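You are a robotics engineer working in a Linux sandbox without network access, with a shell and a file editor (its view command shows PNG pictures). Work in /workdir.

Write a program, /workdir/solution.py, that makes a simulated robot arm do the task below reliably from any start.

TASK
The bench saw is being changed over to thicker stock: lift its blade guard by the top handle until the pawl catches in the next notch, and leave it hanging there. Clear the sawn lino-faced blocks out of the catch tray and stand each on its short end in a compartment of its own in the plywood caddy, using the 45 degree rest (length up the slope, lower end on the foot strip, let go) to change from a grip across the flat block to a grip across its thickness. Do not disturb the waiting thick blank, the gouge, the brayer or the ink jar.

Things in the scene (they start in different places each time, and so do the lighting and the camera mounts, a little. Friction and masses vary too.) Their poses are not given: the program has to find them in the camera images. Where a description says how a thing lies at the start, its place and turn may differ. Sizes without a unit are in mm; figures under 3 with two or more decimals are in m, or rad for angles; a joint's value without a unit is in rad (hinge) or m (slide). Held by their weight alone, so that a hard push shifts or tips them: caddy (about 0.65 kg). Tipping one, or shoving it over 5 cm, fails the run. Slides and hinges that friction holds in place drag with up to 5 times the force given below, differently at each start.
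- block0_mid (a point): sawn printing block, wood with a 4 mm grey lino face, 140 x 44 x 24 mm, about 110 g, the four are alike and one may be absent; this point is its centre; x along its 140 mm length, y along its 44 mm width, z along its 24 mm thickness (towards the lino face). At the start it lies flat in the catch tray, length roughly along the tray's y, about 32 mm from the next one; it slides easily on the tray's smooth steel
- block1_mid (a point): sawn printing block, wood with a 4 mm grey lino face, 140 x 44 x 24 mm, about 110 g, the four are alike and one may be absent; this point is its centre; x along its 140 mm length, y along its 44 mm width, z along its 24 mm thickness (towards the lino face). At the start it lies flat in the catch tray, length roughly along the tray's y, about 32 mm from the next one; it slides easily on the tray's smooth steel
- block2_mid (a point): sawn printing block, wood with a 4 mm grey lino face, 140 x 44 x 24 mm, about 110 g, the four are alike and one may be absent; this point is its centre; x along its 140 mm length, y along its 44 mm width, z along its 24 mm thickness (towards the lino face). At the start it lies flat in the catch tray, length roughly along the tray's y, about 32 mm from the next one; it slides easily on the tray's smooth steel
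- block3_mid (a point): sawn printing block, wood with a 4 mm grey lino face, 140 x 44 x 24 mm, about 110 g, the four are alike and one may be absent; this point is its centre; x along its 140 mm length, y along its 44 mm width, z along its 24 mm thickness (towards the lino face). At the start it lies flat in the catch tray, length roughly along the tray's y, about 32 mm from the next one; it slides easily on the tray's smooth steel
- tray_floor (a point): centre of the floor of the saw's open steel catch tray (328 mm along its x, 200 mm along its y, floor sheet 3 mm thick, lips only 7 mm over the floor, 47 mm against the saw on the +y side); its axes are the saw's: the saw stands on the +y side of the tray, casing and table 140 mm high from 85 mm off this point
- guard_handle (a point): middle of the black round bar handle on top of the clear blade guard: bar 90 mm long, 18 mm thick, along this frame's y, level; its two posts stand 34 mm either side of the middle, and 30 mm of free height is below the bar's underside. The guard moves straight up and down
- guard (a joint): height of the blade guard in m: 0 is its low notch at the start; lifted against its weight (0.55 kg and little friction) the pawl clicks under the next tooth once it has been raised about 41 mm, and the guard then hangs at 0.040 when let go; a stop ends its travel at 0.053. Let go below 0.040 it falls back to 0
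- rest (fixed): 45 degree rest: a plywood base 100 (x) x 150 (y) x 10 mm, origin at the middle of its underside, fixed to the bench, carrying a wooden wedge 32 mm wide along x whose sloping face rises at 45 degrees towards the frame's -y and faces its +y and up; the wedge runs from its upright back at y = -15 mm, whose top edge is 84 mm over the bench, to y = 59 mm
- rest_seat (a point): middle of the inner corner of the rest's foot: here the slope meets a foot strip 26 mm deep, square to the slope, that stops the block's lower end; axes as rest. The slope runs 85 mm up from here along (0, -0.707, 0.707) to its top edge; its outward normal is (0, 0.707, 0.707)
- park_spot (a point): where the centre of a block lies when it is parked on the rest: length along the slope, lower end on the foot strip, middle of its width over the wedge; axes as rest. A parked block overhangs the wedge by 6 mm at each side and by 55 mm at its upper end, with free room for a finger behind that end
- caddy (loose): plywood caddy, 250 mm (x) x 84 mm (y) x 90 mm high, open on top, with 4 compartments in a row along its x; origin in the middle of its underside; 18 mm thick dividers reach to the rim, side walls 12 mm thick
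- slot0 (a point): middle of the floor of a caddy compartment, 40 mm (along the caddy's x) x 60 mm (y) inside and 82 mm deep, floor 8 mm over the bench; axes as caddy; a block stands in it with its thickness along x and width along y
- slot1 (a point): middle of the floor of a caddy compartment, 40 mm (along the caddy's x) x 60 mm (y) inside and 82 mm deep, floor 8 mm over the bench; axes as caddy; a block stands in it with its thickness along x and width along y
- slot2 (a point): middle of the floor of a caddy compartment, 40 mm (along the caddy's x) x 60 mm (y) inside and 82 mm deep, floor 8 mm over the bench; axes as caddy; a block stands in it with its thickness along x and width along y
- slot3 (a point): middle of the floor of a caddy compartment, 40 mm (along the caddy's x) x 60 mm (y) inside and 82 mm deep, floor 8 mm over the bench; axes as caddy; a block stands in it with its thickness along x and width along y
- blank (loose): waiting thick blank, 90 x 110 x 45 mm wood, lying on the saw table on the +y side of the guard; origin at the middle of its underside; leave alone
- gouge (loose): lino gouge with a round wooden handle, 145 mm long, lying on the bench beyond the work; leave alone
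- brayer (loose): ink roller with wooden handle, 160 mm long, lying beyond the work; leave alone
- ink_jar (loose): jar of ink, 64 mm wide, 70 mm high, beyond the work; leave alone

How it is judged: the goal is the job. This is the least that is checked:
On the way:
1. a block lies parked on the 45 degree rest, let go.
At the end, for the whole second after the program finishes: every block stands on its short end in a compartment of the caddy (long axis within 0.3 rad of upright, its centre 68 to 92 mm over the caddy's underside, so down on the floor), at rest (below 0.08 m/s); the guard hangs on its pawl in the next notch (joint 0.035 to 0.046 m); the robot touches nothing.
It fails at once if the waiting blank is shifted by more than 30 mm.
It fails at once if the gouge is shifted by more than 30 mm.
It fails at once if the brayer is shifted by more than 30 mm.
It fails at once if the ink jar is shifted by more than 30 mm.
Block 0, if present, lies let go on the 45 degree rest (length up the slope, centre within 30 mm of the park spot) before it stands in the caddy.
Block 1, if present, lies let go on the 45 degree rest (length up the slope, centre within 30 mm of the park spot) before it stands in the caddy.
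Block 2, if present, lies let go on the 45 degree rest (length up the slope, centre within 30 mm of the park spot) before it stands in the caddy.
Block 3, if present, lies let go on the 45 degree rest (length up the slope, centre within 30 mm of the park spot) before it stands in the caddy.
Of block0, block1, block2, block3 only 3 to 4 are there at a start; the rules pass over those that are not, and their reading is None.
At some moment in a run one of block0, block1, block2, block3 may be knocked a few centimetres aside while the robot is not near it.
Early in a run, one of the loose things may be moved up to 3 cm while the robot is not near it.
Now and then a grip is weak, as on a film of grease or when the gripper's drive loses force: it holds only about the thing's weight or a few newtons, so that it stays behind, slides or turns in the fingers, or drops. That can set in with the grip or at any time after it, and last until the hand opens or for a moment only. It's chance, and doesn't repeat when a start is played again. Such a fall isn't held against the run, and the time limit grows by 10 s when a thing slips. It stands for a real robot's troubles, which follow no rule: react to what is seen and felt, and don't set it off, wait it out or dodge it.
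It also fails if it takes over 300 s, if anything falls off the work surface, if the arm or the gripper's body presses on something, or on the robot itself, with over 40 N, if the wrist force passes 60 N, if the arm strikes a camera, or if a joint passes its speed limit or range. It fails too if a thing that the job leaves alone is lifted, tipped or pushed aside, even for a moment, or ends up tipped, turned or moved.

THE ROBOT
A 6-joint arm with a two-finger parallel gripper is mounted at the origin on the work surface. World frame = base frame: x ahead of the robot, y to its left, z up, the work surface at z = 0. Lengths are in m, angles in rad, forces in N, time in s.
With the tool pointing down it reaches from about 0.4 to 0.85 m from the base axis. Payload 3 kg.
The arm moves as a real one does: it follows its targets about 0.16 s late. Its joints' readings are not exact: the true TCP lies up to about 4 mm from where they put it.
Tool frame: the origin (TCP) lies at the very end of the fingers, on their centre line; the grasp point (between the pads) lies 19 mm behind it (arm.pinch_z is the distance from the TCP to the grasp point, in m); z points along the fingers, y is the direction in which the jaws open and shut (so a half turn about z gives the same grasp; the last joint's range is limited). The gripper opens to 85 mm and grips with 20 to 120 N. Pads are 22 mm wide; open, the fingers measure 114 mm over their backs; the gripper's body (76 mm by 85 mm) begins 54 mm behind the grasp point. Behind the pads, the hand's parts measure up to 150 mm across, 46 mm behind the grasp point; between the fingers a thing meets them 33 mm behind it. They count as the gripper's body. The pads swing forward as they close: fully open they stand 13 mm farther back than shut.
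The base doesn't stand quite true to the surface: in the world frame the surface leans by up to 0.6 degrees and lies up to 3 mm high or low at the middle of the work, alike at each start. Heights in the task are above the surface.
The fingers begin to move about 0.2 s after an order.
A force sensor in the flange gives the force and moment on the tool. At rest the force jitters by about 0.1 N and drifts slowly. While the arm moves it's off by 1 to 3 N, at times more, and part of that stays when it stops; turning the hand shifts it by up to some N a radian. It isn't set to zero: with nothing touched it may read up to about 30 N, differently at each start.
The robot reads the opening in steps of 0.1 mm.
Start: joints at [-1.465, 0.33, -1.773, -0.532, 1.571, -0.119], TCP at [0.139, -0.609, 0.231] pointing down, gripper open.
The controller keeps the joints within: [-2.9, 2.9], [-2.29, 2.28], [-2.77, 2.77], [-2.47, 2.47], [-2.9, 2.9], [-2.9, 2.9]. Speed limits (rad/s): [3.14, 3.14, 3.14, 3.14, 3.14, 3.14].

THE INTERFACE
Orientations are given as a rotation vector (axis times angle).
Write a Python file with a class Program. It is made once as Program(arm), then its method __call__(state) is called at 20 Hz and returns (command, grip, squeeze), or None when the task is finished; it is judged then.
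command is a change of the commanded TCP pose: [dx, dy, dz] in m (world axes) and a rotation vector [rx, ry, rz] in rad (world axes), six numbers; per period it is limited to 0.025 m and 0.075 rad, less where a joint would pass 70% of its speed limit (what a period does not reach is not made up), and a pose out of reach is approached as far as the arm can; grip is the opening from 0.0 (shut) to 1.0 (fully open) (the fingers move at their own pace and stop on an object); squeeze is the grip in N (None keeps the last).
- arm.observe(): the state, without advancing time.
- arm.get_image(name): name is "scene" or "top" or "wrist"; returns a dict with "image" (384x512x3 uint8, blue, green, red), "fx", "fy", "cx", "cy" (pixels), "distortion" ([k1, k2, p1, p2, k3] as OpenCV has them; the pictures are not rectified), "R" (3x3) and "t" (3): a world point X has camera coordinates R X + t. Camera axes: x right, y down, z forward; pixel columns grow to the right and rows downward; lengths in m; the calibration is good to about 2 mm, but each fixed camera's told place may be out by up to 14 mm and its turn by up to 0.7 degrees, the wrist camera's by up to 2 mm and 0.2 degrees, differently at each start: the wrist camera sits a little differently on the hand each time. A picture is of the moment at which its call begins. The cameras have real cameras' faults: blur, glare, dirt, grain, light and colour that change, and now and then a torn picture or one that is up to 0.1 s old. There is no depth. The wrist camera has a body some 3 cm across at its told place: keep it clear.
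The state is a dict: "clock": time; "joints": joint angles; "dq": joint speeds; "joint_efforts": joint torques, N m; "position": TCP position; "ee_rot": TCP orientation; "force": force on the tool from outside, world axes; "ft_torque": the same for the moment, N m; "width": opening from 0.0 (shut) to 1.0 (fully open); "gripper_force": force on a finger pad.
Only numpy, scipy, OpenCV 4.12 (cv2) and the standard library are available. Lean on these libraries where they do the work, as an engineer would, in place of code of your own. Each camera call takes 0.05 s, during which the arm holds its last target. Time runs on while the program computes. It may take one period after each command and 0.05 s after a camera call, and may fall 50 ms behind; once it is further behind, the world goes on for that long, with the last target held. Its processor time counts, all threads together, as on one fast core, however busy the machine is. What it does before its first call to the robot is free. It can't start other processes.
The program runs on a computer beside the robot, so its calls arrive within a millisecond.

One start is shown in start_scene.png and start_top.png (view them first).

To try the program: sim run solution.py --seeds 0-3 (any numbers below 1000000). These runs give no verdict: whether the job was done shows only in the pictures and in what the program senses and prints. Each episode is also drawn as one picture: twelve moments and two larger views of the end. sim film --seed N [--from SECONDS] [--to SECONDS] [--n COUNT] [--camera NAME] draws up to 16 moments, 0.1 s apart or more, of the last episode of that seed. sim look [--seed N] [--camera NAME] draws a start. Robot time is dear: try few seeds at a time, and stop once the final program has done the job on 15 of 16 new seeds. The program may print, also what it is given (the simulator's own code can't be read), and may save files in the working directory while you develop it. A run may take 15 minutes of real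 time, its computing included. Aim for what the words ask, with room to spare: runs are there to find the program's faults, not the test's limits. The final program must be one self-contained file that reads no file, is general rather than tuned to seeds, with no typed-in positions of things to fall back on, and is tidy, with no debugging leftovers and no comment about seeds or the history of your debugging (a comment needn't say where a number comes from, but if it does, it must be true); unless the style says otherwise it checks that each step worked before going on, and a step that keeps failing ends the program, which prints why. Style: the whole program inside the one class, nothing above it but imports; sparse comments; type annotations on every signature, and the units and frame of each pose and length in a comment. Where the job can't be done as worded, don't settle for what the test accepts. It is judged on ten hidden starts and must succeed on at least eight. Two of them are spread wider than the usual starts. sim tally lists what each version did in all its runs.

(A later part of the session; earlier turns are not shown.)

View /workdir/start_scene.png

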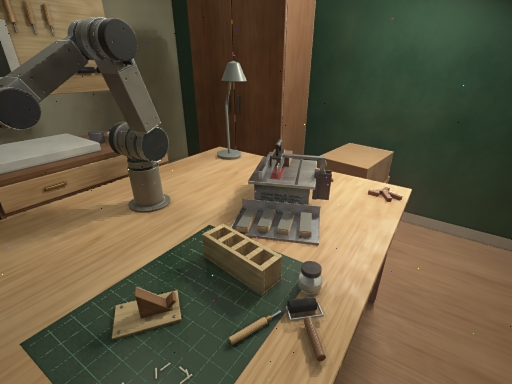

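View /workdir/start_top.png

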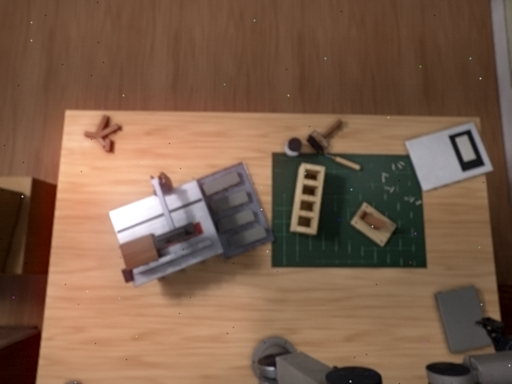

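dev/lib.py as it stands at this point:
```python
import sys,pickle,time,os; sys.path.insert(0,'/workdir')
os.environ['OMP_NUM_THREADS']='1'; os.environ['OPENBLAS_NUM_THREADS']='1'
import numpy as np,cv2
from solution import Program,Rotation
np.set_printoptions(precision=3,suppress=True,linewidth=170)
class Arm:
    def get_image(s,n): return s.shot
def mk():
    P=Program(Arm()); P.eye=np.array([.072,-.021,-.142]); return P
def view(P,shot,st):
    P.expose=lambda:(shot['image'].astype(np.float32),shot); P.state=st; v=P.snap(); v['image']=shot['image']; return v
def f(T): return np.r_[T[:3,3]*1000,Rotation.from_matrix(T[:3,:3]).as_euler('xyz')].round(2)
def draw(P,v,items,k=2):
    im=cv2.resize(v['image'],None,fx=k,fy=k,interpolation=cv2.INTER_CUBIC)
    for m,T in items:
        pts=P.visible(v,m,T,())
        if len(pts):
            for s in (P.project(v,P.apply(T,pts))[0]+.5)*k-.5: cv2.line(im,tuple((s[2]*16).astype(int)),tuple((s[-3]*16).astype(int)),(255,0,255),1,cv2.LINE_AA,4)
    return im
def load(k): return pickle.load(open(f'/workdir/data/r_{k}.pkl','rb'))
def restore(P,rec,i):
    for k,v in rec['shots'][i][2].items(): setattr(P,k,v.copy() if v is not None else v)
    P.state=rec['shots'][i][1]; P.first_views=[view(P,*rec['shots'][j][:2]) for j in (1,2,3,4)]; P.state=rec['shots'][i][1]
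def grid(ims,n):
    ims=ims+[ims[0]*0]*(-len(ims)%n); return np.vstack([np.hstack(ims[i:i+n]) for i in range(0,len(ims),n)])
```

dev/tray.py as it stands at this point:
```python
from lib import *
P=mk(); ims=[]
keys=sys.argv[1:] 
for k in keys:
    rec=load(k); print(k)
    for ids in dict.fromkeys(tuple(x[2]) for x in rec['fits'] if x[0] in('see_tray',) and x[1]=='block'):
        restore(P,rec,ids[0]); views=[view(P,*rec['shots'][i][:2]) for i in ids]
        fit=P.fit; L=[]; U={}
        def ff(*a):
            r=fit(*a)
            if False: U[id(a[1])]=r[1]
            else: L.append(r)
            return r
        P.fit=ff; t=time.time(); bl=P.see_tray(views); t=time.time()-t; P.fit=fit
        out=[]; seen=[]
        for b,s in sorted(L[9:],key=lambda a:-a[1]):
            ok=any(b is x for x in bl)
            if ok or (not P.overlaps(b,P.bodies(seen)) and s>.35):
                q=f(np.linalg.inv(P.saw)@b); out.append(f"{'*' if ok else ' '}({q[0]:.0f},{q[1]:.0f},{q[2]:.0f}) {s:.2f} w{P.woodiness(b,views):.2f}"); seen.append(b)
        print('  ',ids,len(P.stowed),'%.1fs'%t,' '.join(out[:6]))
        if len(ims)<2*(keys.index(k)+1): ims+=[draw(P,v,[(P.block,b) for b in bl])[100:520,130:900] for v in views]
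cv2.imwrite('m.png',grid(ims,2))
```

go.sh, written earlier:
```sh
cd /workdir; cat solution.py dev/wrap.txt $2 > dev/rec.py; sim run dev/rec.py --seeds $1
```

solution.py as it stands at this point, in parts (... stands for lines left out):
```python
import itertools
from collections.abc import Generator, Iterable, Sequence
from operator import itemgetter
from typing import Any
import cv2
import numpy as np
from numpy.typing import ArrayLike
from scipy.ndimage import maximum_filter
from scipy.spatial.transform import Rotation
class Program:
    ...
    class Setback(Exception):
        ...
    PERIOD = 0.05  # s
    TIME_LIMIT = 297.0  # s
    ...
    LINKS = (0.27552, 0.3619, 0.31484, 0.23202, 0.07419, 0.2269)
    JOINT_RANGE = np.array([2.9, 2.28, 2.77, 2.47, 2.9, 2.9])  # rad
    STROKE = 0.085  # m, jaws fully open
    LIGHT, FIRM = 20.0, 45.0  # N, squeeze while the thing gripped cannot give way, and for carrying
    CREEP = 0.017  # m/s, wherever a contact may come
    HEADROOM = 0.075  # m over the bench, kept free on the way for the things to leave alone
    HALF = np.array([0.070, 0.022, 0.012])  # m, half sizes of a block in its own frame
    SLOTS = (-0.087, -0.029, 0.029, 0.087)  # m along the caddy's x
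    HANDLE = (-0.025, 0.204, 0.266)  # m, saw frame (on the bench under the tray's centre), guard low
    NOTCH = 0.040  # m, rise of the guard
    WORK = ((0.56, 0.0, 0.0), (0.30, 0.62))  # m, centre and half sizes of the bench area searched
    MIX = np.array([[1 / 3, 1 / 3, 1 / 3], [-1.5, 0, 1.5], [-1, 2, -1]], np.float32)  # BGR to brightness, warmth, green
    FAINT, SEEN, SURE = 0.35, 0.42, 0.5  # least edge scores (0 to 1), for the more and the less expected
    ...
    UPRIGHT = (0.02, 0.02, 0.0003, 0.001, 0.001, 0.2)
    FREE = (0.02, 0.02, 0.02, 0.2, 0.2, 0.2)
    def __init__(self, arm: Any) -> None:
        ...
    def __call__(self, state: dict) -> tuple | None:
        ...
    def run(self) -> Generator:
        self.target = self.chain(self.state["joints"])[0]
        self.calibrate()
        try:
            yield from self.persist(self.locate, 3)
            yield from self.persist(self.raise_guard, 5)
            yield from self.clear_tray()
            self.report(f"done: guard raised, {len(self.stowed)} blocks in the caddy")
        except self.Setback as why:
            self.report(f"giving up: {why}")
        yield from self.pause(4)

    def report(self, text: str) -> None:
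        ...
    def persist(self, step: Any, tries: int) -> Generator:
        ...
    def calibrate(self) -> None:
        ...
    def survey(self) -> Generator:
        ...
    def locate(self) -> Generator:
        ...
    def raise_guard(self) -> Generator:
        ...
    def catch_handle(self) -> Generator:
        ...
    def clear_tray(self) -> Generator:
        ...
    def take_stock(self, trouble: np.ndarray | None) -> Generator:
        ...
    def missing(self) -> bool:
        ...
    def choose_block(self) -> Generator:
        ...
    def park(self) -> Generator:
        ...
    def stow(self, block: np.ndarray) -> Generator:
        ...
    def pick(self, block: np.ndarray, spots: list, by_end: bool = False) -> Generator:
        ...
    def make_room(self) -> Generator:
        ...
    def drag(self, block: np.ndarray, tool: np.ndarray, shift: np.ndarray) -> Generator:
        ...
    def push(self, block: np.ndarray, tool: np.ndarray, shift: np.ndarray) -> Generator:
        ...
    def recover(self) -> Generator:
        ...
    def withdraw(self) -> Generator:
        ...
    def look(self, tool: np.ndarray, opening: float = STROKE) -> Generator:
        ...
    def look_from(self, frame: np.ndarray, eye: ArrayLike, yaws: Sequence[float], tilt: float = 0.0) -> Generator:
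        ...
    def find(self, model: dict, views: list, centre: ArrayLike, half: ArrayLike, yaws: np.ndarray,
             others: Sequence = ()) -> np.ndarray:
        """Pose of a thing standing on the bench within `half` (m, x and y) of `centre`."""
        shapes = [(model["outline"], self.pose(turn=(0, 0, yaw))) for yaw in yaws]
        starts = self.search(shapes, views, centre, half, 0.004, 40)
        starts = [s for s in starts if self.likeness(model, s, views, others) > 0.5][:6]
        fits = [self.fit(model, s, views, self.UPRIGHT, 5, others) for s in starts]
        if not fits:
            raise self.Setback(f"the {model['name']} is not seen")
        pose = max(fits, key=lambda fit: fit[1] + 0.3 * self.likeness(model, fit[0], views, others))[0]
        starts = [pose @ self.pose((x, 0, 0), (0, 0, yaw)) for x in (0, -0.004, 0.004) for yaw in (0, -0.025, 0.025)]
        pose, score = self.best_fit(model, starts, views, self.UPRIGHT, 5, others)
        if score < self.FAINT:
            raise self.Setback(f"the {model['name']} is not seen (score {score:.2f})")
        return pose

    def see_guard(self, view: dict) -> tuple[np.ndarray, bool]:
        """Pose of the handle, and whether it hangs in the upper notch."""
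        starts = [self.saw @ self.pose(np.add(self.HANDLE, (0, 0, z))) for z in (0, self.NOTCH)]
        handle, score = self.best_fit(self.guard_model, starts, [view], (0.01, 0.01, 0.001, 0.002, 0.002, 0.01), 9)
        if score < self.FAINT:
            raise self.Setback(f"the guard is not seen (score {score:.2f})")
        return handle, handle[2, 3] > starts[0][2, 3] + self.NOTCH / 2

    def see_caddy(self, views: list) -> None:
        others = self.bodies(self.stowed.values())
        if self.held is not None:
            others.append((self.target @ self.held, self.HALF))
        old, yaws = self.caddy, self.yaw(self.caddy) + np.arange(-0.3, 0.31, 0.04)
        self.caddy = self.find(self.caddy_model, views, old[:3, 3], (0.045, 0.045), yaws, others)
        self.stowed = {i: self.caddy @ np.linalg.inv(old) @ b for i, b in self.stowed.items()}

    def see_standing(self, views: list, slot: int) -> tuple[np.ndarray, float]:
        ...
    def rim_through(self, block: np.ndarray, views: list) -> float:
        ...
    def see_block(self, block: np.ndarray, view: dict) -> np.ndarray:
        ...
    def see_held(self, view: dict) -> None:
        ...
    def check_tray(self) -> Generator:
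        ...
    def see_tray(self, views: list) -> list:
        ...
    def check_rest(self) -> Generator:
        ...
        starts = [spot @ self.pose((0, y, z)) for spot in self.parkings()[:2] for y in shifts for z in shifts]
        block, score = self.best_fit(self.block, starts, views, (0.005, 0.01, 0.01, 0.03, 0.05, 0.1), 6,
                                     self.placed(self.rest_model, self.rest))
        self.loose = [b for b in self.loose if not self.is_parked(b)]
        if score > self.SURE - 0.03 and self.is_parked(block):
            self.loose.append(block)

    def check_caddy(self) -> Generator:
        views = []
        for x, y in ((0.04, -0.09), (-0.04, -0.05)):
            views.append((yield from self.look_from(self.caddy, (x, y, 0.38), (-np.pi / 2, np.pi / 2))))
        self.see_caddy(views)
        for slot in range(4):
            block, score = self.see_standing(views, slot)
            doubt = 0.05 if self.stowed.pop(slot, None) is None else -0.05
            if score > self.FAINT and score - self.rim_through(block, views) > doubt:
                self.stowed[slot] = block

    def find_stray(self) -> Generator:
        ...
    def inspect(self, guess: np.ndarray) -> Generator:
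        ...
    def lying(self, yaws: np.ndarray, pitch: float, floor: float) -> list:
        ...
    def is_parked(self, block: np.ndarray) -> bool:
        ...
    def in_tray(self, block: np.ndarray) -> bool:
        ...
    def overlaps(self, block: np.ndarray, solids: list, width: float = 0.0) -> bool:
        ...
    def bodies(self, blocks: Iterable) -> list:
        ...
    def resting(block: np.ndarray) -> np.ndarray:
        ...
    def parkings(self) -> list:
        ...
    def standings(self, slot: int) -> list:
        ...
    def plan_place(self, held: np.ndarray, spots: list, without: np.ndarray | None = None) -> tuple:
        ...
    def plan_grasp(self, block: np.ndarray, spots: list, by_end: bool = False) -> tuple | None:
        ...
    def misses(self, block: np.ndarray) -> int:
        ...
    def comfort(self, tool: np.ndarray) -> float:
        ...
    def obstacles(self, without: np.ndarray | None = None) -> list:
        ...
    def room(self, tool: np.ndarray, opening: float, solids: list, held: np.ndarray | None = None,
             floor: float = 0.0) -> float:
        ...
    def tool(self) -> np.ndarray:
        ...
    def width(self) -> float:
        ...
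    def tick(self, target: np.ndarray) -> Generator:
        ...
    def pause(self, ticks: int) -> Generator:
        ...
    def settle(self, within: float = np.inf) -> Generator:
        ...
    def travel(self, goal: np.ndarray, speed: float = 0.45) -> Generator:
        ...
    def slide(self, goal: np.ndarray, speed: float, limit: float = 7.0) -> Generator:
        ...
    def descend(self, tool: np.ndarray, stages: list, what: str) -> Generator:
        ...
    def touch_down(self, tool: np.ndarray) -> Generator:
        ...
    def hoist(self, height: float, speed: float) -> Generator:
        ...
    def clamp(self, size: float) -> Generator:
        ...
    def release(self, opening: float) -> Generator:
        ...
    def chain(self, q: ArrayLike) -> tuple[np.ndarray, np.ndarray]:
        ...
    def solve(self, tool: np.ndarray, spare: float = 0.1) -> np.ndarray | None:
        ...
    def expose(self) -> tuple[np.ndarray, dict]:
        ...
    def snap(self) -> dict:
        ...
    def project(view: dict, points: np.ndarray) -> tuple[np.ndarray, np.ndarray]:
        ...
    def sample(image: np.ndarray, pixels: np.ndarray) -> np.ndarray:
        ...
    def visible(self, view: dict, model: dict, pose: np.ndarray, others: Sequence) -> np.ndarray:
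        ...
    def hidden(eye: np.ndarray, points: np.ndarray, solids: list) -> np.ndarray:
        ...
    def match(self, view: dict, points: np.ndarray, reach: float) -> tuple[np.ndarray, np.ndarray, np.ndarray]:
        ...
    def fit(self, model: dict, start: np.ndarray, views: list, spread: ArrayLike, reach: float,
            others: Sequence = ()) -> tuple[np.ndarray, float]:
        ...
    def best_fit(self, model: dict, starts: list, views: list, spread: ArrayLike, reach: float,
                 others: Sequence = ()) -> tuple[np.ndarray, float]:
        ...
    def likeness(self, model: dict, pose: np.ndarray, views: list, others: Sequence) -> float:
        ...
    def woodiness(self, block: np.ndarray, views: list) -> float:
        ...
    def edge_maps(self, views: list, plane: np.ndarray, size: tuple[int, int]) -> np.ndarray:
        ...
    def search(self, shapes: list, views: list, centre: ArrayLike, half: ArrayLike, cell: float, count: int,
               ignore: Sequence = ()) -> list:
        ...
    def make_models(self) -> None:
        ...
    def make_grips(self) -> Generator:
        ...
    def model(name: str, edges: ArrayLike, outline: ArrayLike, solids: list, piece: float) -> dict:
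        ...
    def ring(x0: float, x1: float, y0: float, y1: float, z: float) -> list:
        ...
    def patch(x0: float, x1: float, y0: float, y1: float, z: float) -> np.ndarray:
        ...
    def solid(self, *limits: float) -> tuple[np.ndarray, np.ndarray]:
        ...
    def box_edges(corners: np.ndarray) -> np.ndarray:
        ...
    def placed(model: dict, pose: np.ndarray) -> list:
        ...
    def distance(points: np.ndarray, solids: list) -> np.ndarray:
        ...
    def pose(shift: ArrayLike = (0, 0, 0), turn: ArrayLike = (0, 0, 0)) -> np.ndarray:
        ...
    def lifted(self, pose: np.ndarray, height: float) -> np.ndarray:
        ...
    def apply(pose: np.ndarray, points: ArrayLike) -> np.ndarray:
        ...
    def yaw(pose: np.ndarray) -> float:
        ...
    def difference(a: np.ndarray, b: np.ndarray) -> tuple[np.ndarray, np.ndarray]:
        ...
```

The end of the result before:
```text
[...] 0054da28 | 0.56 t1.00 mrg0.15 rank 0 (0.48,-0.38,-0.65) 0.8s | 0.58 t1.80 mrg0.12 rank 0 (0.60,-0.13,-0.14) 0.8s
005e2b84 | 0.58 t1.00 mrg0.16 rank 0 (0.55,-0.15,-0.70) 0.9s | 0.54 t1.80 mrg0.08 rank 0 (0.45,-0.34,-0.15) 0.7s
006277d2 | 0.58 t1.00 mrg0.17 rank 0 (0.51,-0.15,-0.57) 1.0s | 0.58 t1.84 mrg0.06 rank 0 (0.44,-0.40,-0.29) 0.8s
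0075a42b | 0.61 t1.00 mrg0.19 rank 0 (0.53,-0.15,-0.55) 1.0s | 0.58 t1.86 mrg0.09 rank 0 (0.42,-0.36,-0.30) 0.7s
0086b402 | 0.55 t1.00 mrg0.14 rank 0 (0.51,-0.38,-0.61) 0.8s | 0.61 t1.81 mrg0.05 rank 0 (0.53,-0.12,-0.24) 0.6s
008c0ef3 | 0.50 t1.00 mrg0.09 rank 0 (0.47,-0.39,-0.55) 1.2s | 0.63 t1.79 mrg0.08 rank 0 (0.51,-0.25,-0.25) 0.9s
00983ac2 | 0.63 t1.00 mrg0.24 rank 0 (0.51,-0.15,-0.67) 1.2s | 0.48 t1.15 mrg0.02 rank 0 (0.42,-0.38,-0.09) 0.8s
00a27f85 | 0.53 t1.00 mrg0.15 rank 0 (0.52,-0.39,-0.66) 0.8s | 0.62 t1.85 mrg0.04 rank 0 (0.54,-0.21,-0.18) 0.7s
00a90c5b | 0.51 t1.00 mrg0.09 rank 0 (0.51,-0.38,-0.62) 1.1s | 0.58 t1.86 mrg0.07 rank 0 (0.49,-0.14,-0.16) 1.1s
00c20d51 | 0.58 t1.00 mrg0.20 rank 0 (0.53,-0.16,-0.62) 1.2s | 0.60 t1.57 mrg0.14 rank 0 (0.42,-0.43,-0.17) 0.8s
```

```bash
cd /workdir && python3 - <<'E'
s=open('solution.py').read()
s=s.replace('''    def see_caddy(self, views: list) -> None:
''','''    def see_caddy(self, views: list, within: float = 0.04) -> None:
        """Finds the caddy again, `within` m of where it was."""
''').replace("old[:3, 3], (0.045, 0.045), yaws, others)","old[:3, 3], (within, within), yaws, others)")
s=s.replace('''    def check_caddy(self) -> Generator:
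        views = []
        for x, y in ((0.04, -0.09), (-0.04, -0.05)):
            views.append((yield from self.look_from(self.caddy, (x, y, 0.38), (-np.pi / 2, np.pi / 2))))
        self.see_caddy(views)
''','''    def view_caddy(self) -> Generator:
        views = []
        for x, y in ((0.04, -0.09), (-0.04, -0.05)):
            views.append((yield from self.look_from(self.caddy, (x, y, 0.38), (-np.pi / 2, np.pi / 2))))
        self.see_caddy(views, 0.04 if self.stowed else 0.1)
        return views

    def check_caddy(self) -> Generator:
        views = yield from self.view_caddy()
''')
s=s.replace('''            yield from self.clear_tray()
''','''            yield from self.persist(self.view_caddy, 3)
            yield from self.clear_tray()
''')
s=s.replace("fit[1] + 0.3 * self.likeness","fit[1] + 0.4 * self.likeness")
open('solution.py','w').write(s)
E
cat > dev/cv.txt <<'E'

Rec = Program
class Program(Rec):
    def raise_guard(s):
        yield from s.pause(1)
    def clear_tray(s):
        yield from s.check_tray(); print(len(s.loose))
E
cat > dev/t20.py <<'E'
from lib import *
P=mk(); ims=[]
for k in sys.argv[1:]:
    rec=load(k); m=P.caddy_model
    for ids in dict.fromkeys(tuple(x[2]) for x in rec['fits'] if x[0]=='find' and x[1]=='caddy' and len(x[2])<4):
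        restore(P,rec,ids[0]); V=[view(P,*rec['shots'][i][:2]) for i in ids]
        others=P.bodies(P.stowed.values())+([(P.target@P.held,P.HALF)] if P.held is not None else [])
        F=[x for x in rec['fits'] if tuple(x[2])==ids and x[0]=='find']; T=max(F[-9:],key=lambda x:x[5])[4]
        L=sorted([(round(x[5]+.4*P.likeness(m,x[4],V,others),2),round(x[5],2),int(1000*(np.linalg.inv(T)@x[4])[0,3])) for x in F[:-9]],reverse=True)
        print(k,ids,'moved',f(np.linalg.inv(P.caddy)@T)[[0,1,5]],L[:3])
        if len(ids)==2: ims+=[draw(P,v,[(m,T)])[:600:2,::2] for v in V]
if ims: cv2.imwrite('m.png',grid(ims,4))
E
bash dev/go.sh 13,14,17,22,25,29,30,34 dev/cv.txt | grep -vE "drawn|printed"; python3 dev/t20.py 002403b1 0051afe0 00a27f85 003495df 000ed61a 005e2b84 002017c9 00c20d51
```

View /workdir/m.png

```text
seed 13: ran (18.72 s, 2.97 s of it while the program computed)
  peaks (forces smoothed over 0.04 s; joint_speed as a share of its limit): {'wrist_N': 1.58, 'joint_speed': 0.38}
    3
      16.8 s  done: guard raised, 0 blocks in the caddy
    rec 002403b1
seed 14: ran (21.39 s, 2.89 s of it while the program computed)
  peaks (forces smoothed over 0.04 s; joint_speed as a share of its limit): {'wrist_N': 1.68, 'joint_speed': 0.23}
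    4
      19.2 s  done: guard raised, 0 blocks in the caddy
    rec 0051afe0
seed 17: ran (18.17 s, 2.57 s of it while the program computed)
  peaks (forces smoothed over 0.04 s; joint_speed as a share of its limit): {'wrist_N': 1.5, 'joint_speed': 0.32}
    4
      16.1 s  done: guard raised, 0 blocks in the caddy
    rec 00a27f85
seed 22: ran (18.02 s, 2.27 s of it while the program computed)
  peaks (forces smoothed over 0.04 s; joint_speed as a share of its limit): {'wrist_N': 1.54, 'joint_speed': 0.3}
    4
      16.1 s  done: guard raised, 0 blocks in the caddy
    rec 003495df
seed 25: ran (18.57 s, 2.27 s of it while the program computed)
  peaks (forces smoothed over 0.04 s; joint_speed as a share of its limit): {'wrist_N': 1.46, 'joint_speed': 0.33}
    4
      16.5 s  done: guard raised, 0 blocks in the caddy
    rec 000ed61a
seed 29: ran (24.52 s, 3.23 s of it while the program computed)
  peaks (forces smoothed over 0.04 s; joint_speed as a share of its limit): {'wrist_N': 1.66, 'joint_speed': 0.26}
    4
      21.9 s  done: guard raised, 0 blocks in the caddy
    rec 005e2b84
seed 30: ran (24.92 s, 3.42 s of it while the program computed)
  peaks (forces smoothed over 0.04 s; joint_speed as a share of its limit): {'wrist_N': 1.23, 'joint_speed': 0.43}
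    3
      22.4 s  done: guard raised, 0 blocks in the caddy
    rec 002017c9
seed 34: ran (19.0 s, 2.5 s of it while the program computed)
  peaks (forces smoothed over 0.04 s; joint_speed as a share of its limit): {'wrist_N': 1.69, 'joint_speed': 0.25}
    4
      17.0 s  done: guard raised, 0 blocks in the caddy
    rec 00c20d51
8 run
002403b1 (5, 6) moved [0.36 1.16 0.  ] [(1.5, 0.72, 0), (1.32, 0.6, -58), (1.24, 0.62, 58)]
0051afe0 (5, 6) moved [0.27 1.85 0.01] [(1.49, 0.71, 0), (1.32, 0.59, -58), (1.27, 0.59, 58)]
00a27f85 (5, 6) moved [-0.12  0.46  0.  ] [(1.51, 0.73, 0), (1.34, 0.6, -58), (1.25, 0.61, 57)]
003495df (5, 6) moved [24.26 -3.57  0.  ] [(1.53, 0.74, 0), (1.28, 0.62, 57), (1.24, 0.61, -58)]
000ed61a (5, 6) moved [-0.77  1.7   0.01] [(1.51, 0.73, 0), (1.3, 0.59, -58), (1.25, 0.6, 57)]
005e2b84 (5, 6) moved [1.7  2.8  0.02] [(1.46, 0.68, 0), (1.27, 0.56, -58), (1.19, 0.6, 58)]
002017c9 (5, 6) moved [15.76 14.37  0.  ] [(1.51, 0.73, 0), (1.33, 0.61, -58), (1.27, 0.64, 57)]
00c20d51 (5, 6) moved [-1.36  8.29  0.  ] [(1.54, 0.76, 0), (1.32, 0.61, -58), (1.31, 0.67, 58)]
```

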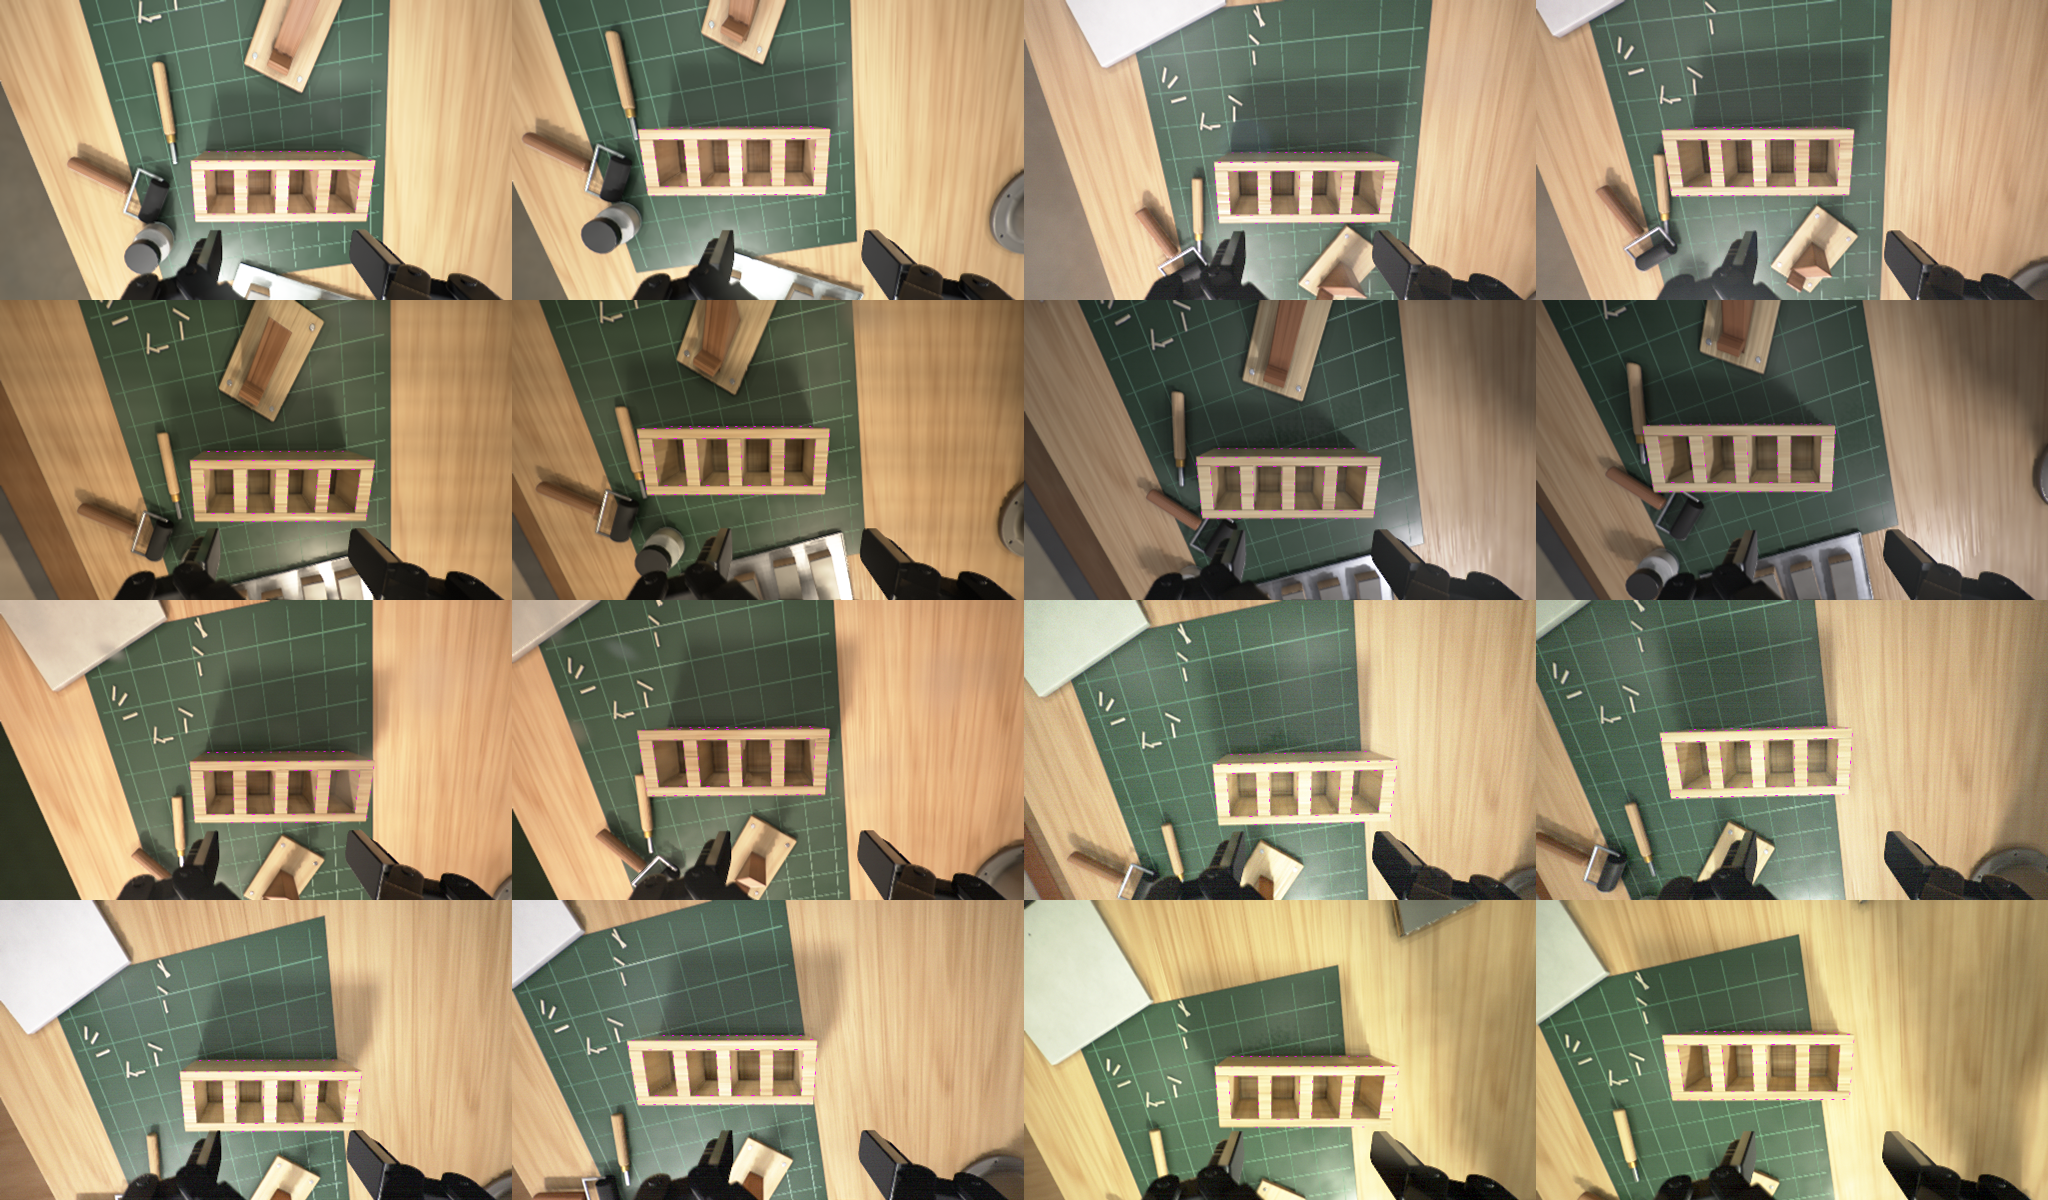

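```bash
cd /workdir && python3 dev/tray.py 002403b1 0051afe0 00a27f85 003495df 000ed61a 005e2b84 002017c9 00c20d51 | cut -c1-190; bash dev/go.sh 13,22,29,30
```

```text
002403b1
   (7, 8) 0 0.8s *(113,15,14) 0.67 w0.52 *(-110,8,14) 0.61 w0.55 *(-34,3,13) 0.60 w0.51  (-77,-81,14) 0.38 w0.66  (83,-80,15) 0.36 w0.30
0051afe0
   (7, 8) 0 1.0s *(117,16,14) 0.63 w0.42 *(41,3,14) 0.59 w0.40 *(-111,9,14) 0.58 w0.43 *(-36,10,14) 0.57 w0.43  (13,-81,14) 0.38 w0.50  (-67,8,14) 0.37 w0.12
00a27f85
   (7, 8) 0 1.0s *(39,8,14) 0.64 w0.52 *(-44,-4,13) 0.64 w0.46 *(112,-9,15) 0.62 w0.51 *(-117,-2,15) 0.58 w0.46  (-81,-30,25) 0.37 w0.16  (67,-30,16) 0.36 w0.18
003495df
   (7, 8) 0 1.0s *(39,-5,13) 0.63 w0.48 *(-109,7,14) 0.61 w0.39 *(-36,3,13) 0.61 w0.43 *(113,-1,14) 0.61 w0.47  (67,-29,16) 0.36 w0.13
000ed61a
   (7, 8) 0 0.9s *(44,-9,14) 0.65 w0.51 *(119,-7,15) 0.63 w0.68 *(-36,2,14) 0.61 w0.48 *(-111,6,14) 0.60 w0.43  (-0,-32,15) 0.36 w0.08  (86,-31,15) 0.36 w0.09
005e2b84
   (7, 8) 0 1.0s *(41,-1,15) 0.62 w0.50 *(-116,-6,14) 0.60 w0.43 *(115,-12,15) 0.58 w0.43 *(-38,2,15) 0.56 w0.50  (77,-28,25) 0.45 w0.41  (-81,-33,25) 0.38 w0.19
002017c9
   (7, 8) 0 0.9s *(-106,-5,14) 0.65 w0.60 *(-32,-6,14) 0.64 w0.57 *(43,-2,14) 0.62 w0.58  (85,-82,16) 0.42 w0.01  (-71,-23,25) 0.40 w0.29  (-137,-33,25) 0.39 w0.67
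00c20d51
   (7, 8) 0 0.9s *(-111,9,14) 0.66 w0.55 *(-34,10,14) 0.66 w0.62 *(38,10,13) 0.65 w0.59 *(113,0,15) 0.64 w0.68  (-77,-3,24) 0.40 w0.61  (76,-33,25) 0.37 w0.40
seed 13: stopped at 220.74 s: the program stopped with an error, or used up its computing time (220.74 s, 10.59 s of it while the program computed)
  peaks (forces smoothed over 0.04 s; joint_speed as a share of its limit): {'wrist_N': 31.27, 'joint_speed': 0.52}
  printed:
    Traceback (most recent call last):
      File "/workdir/dev/rec.py", line 1186, in __call__
        pickle.dump(s.rec, open(f'/workdir/data/r_{key}.pkl', 'wb'))
        ~~~~~~~~~~~^^^^^^^^^^^^^^^^^^^^^^^^^^^^^^^^^^^^^^^^^^^^^^^^^
    OSError: [Errno 27] File too large
      18.2 s  guard hangs in the next notch
      39.7 s  block let go on the rest, -5.5 mm from the expected height
      47.1 s  the grip is too weak to carry the block
      71.1 s  block stands in compartment 3, let go -1.4 mm from the expected height
      84.0 s  the grip is too weak to carry the block
     102.7 s  block let go on the rest, -4.0 mm from the expected height
     121.1 s  block stands in compartment 2, let go -1.9 mm from the expected height
     138.4 s  block let go on the rest, -5.0 mm from the expected height
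     154.8 s  block stands in compartment 1, let go +59.5 mm from the expected height
     174.0 s  found a stray block at [ 0.519 -0.013  0.022]
     189.2 s  block let go on the rest, -1.1 mm from the expected height
     206.0 s  block stands in compartment 1, let go -2.0 mm from the expected height
     219.2 s  done: guard raised, 3 blocks in the caddy
    rec 002403b1
seed 22: ran (172.42 s, 6.37 s of it while the program computed)
  peaks (forces smoothed over 0.04 s; joint_speed as a share of its limit): {'wrist_N': 17.46, 'joint_speed': 0.46}
  printed:
      17.7 s  guard hangs in the next notch
      37.7 s  block let go on the rest, -1.3 mm from the expected height
      55.7 s  block stands in compartment 3, let go -1.3 mm from the expected height
      75.0 s  block let go on the rest, +10.2 mm from the expected height
      92.7 s  block stands in compartment 2, let go -2.1 mm from the expected height
     111.2 s  block let go on the rest, -0.6 mm from the expected height
     129.2 s  block stands in compartment 1, let go -2.1 mm from the expected height
     145.9 s  block let go on the rest, -1.3 mm from the expected height
     164.1 s  block stands in compartment 0, let go -2.8 mm from the expected height
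     170.4 s  done: guard raised, 4 blocks in the caddy
    rec 003495df
seed 29: ran (193.32 s, 6.17 s of it while the program computed)
  peaks (forces smoothed over 0.04 s; joint_speed as a share of its limit): {'wrist_N': 15.63, 'joint_speed': 0.44}
  printed:
      20.8 s  guard hangs in the next notch
      46.1 s  block let go on the rest, -3.3 mm from the expected height
      65.5 s  block stands in compartment 3, let go -0.7 mm from the expected height
      85.2 s  block let go on the rest, -8.0 mm from the expected height
     104.0 s  block stands in compartment 2, let go -2.7 mm from the expected height
     123.1 s  block let go on the rest, -3.2 mm from the expected height
     142.0 s  block stands in compartment 1, let go -2.1 mm from the expected height
     162.1 s  block let go on the rest, -3.3 mm from the expected height
     181.0 s  block stands in compartment 0, let go -2.5 mm from the expected height
     190.6 s  done: guard raised, 4 blocks in the caddy
    rec 005e2b84
seed 30: ran (158.37 s, 5.12 s of it while the program computed)
  peaks (forces smoothed over 0.04 s; joint_speed as a share of its limit): {'wrist_N': 15.77, 'joint_speed': 0.53}
  printed:
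      20.3 s  guard hangs in the next notch
      46.6 s  block let go on the rest, -5.6 mm from the expected height
      65.5 s  block stands in compartment 3, let go +0.2 mm from the expected height
      88.2 s  block let go on the rest, +7.3 mm from the expected height
     106.5 s  block stands in compartment 2, let go +0.5 mm from the expected height
     126.6 s  block let go on the rest, -4.2 mm from the expected height
     145.8 s  block stands in compartment 1, let go -2.3 mm from the expected height
     155.9 s  done: guard raised, 3 blocks in the caddy
    rec 002017c9
seed 13 drawn, picture: /workdir/pics/film_88_13.png
seed 22 drawn, picture: /workdir/pics/film_88_22.png
seed 29 drawn, picture: /workdir/pics/film_88_29.png
seed 30 drawn, picture: /workdir/pics/film_88_30.png
4 run
```

```bash
cd /workdir && sed -i "s/, raw=shot\['image'\])/)/" dev/wrap.txt; rm data/r_002403b1.pkl; sim film --seed 13 --from 143 --to 158 --n 16; ls -t pics | head -2
```

View /workdir/pics/film_88_13.png

```text
picture: /workdir/pics/part_0_13.png
part_0_13.png
film_88_30.png
```

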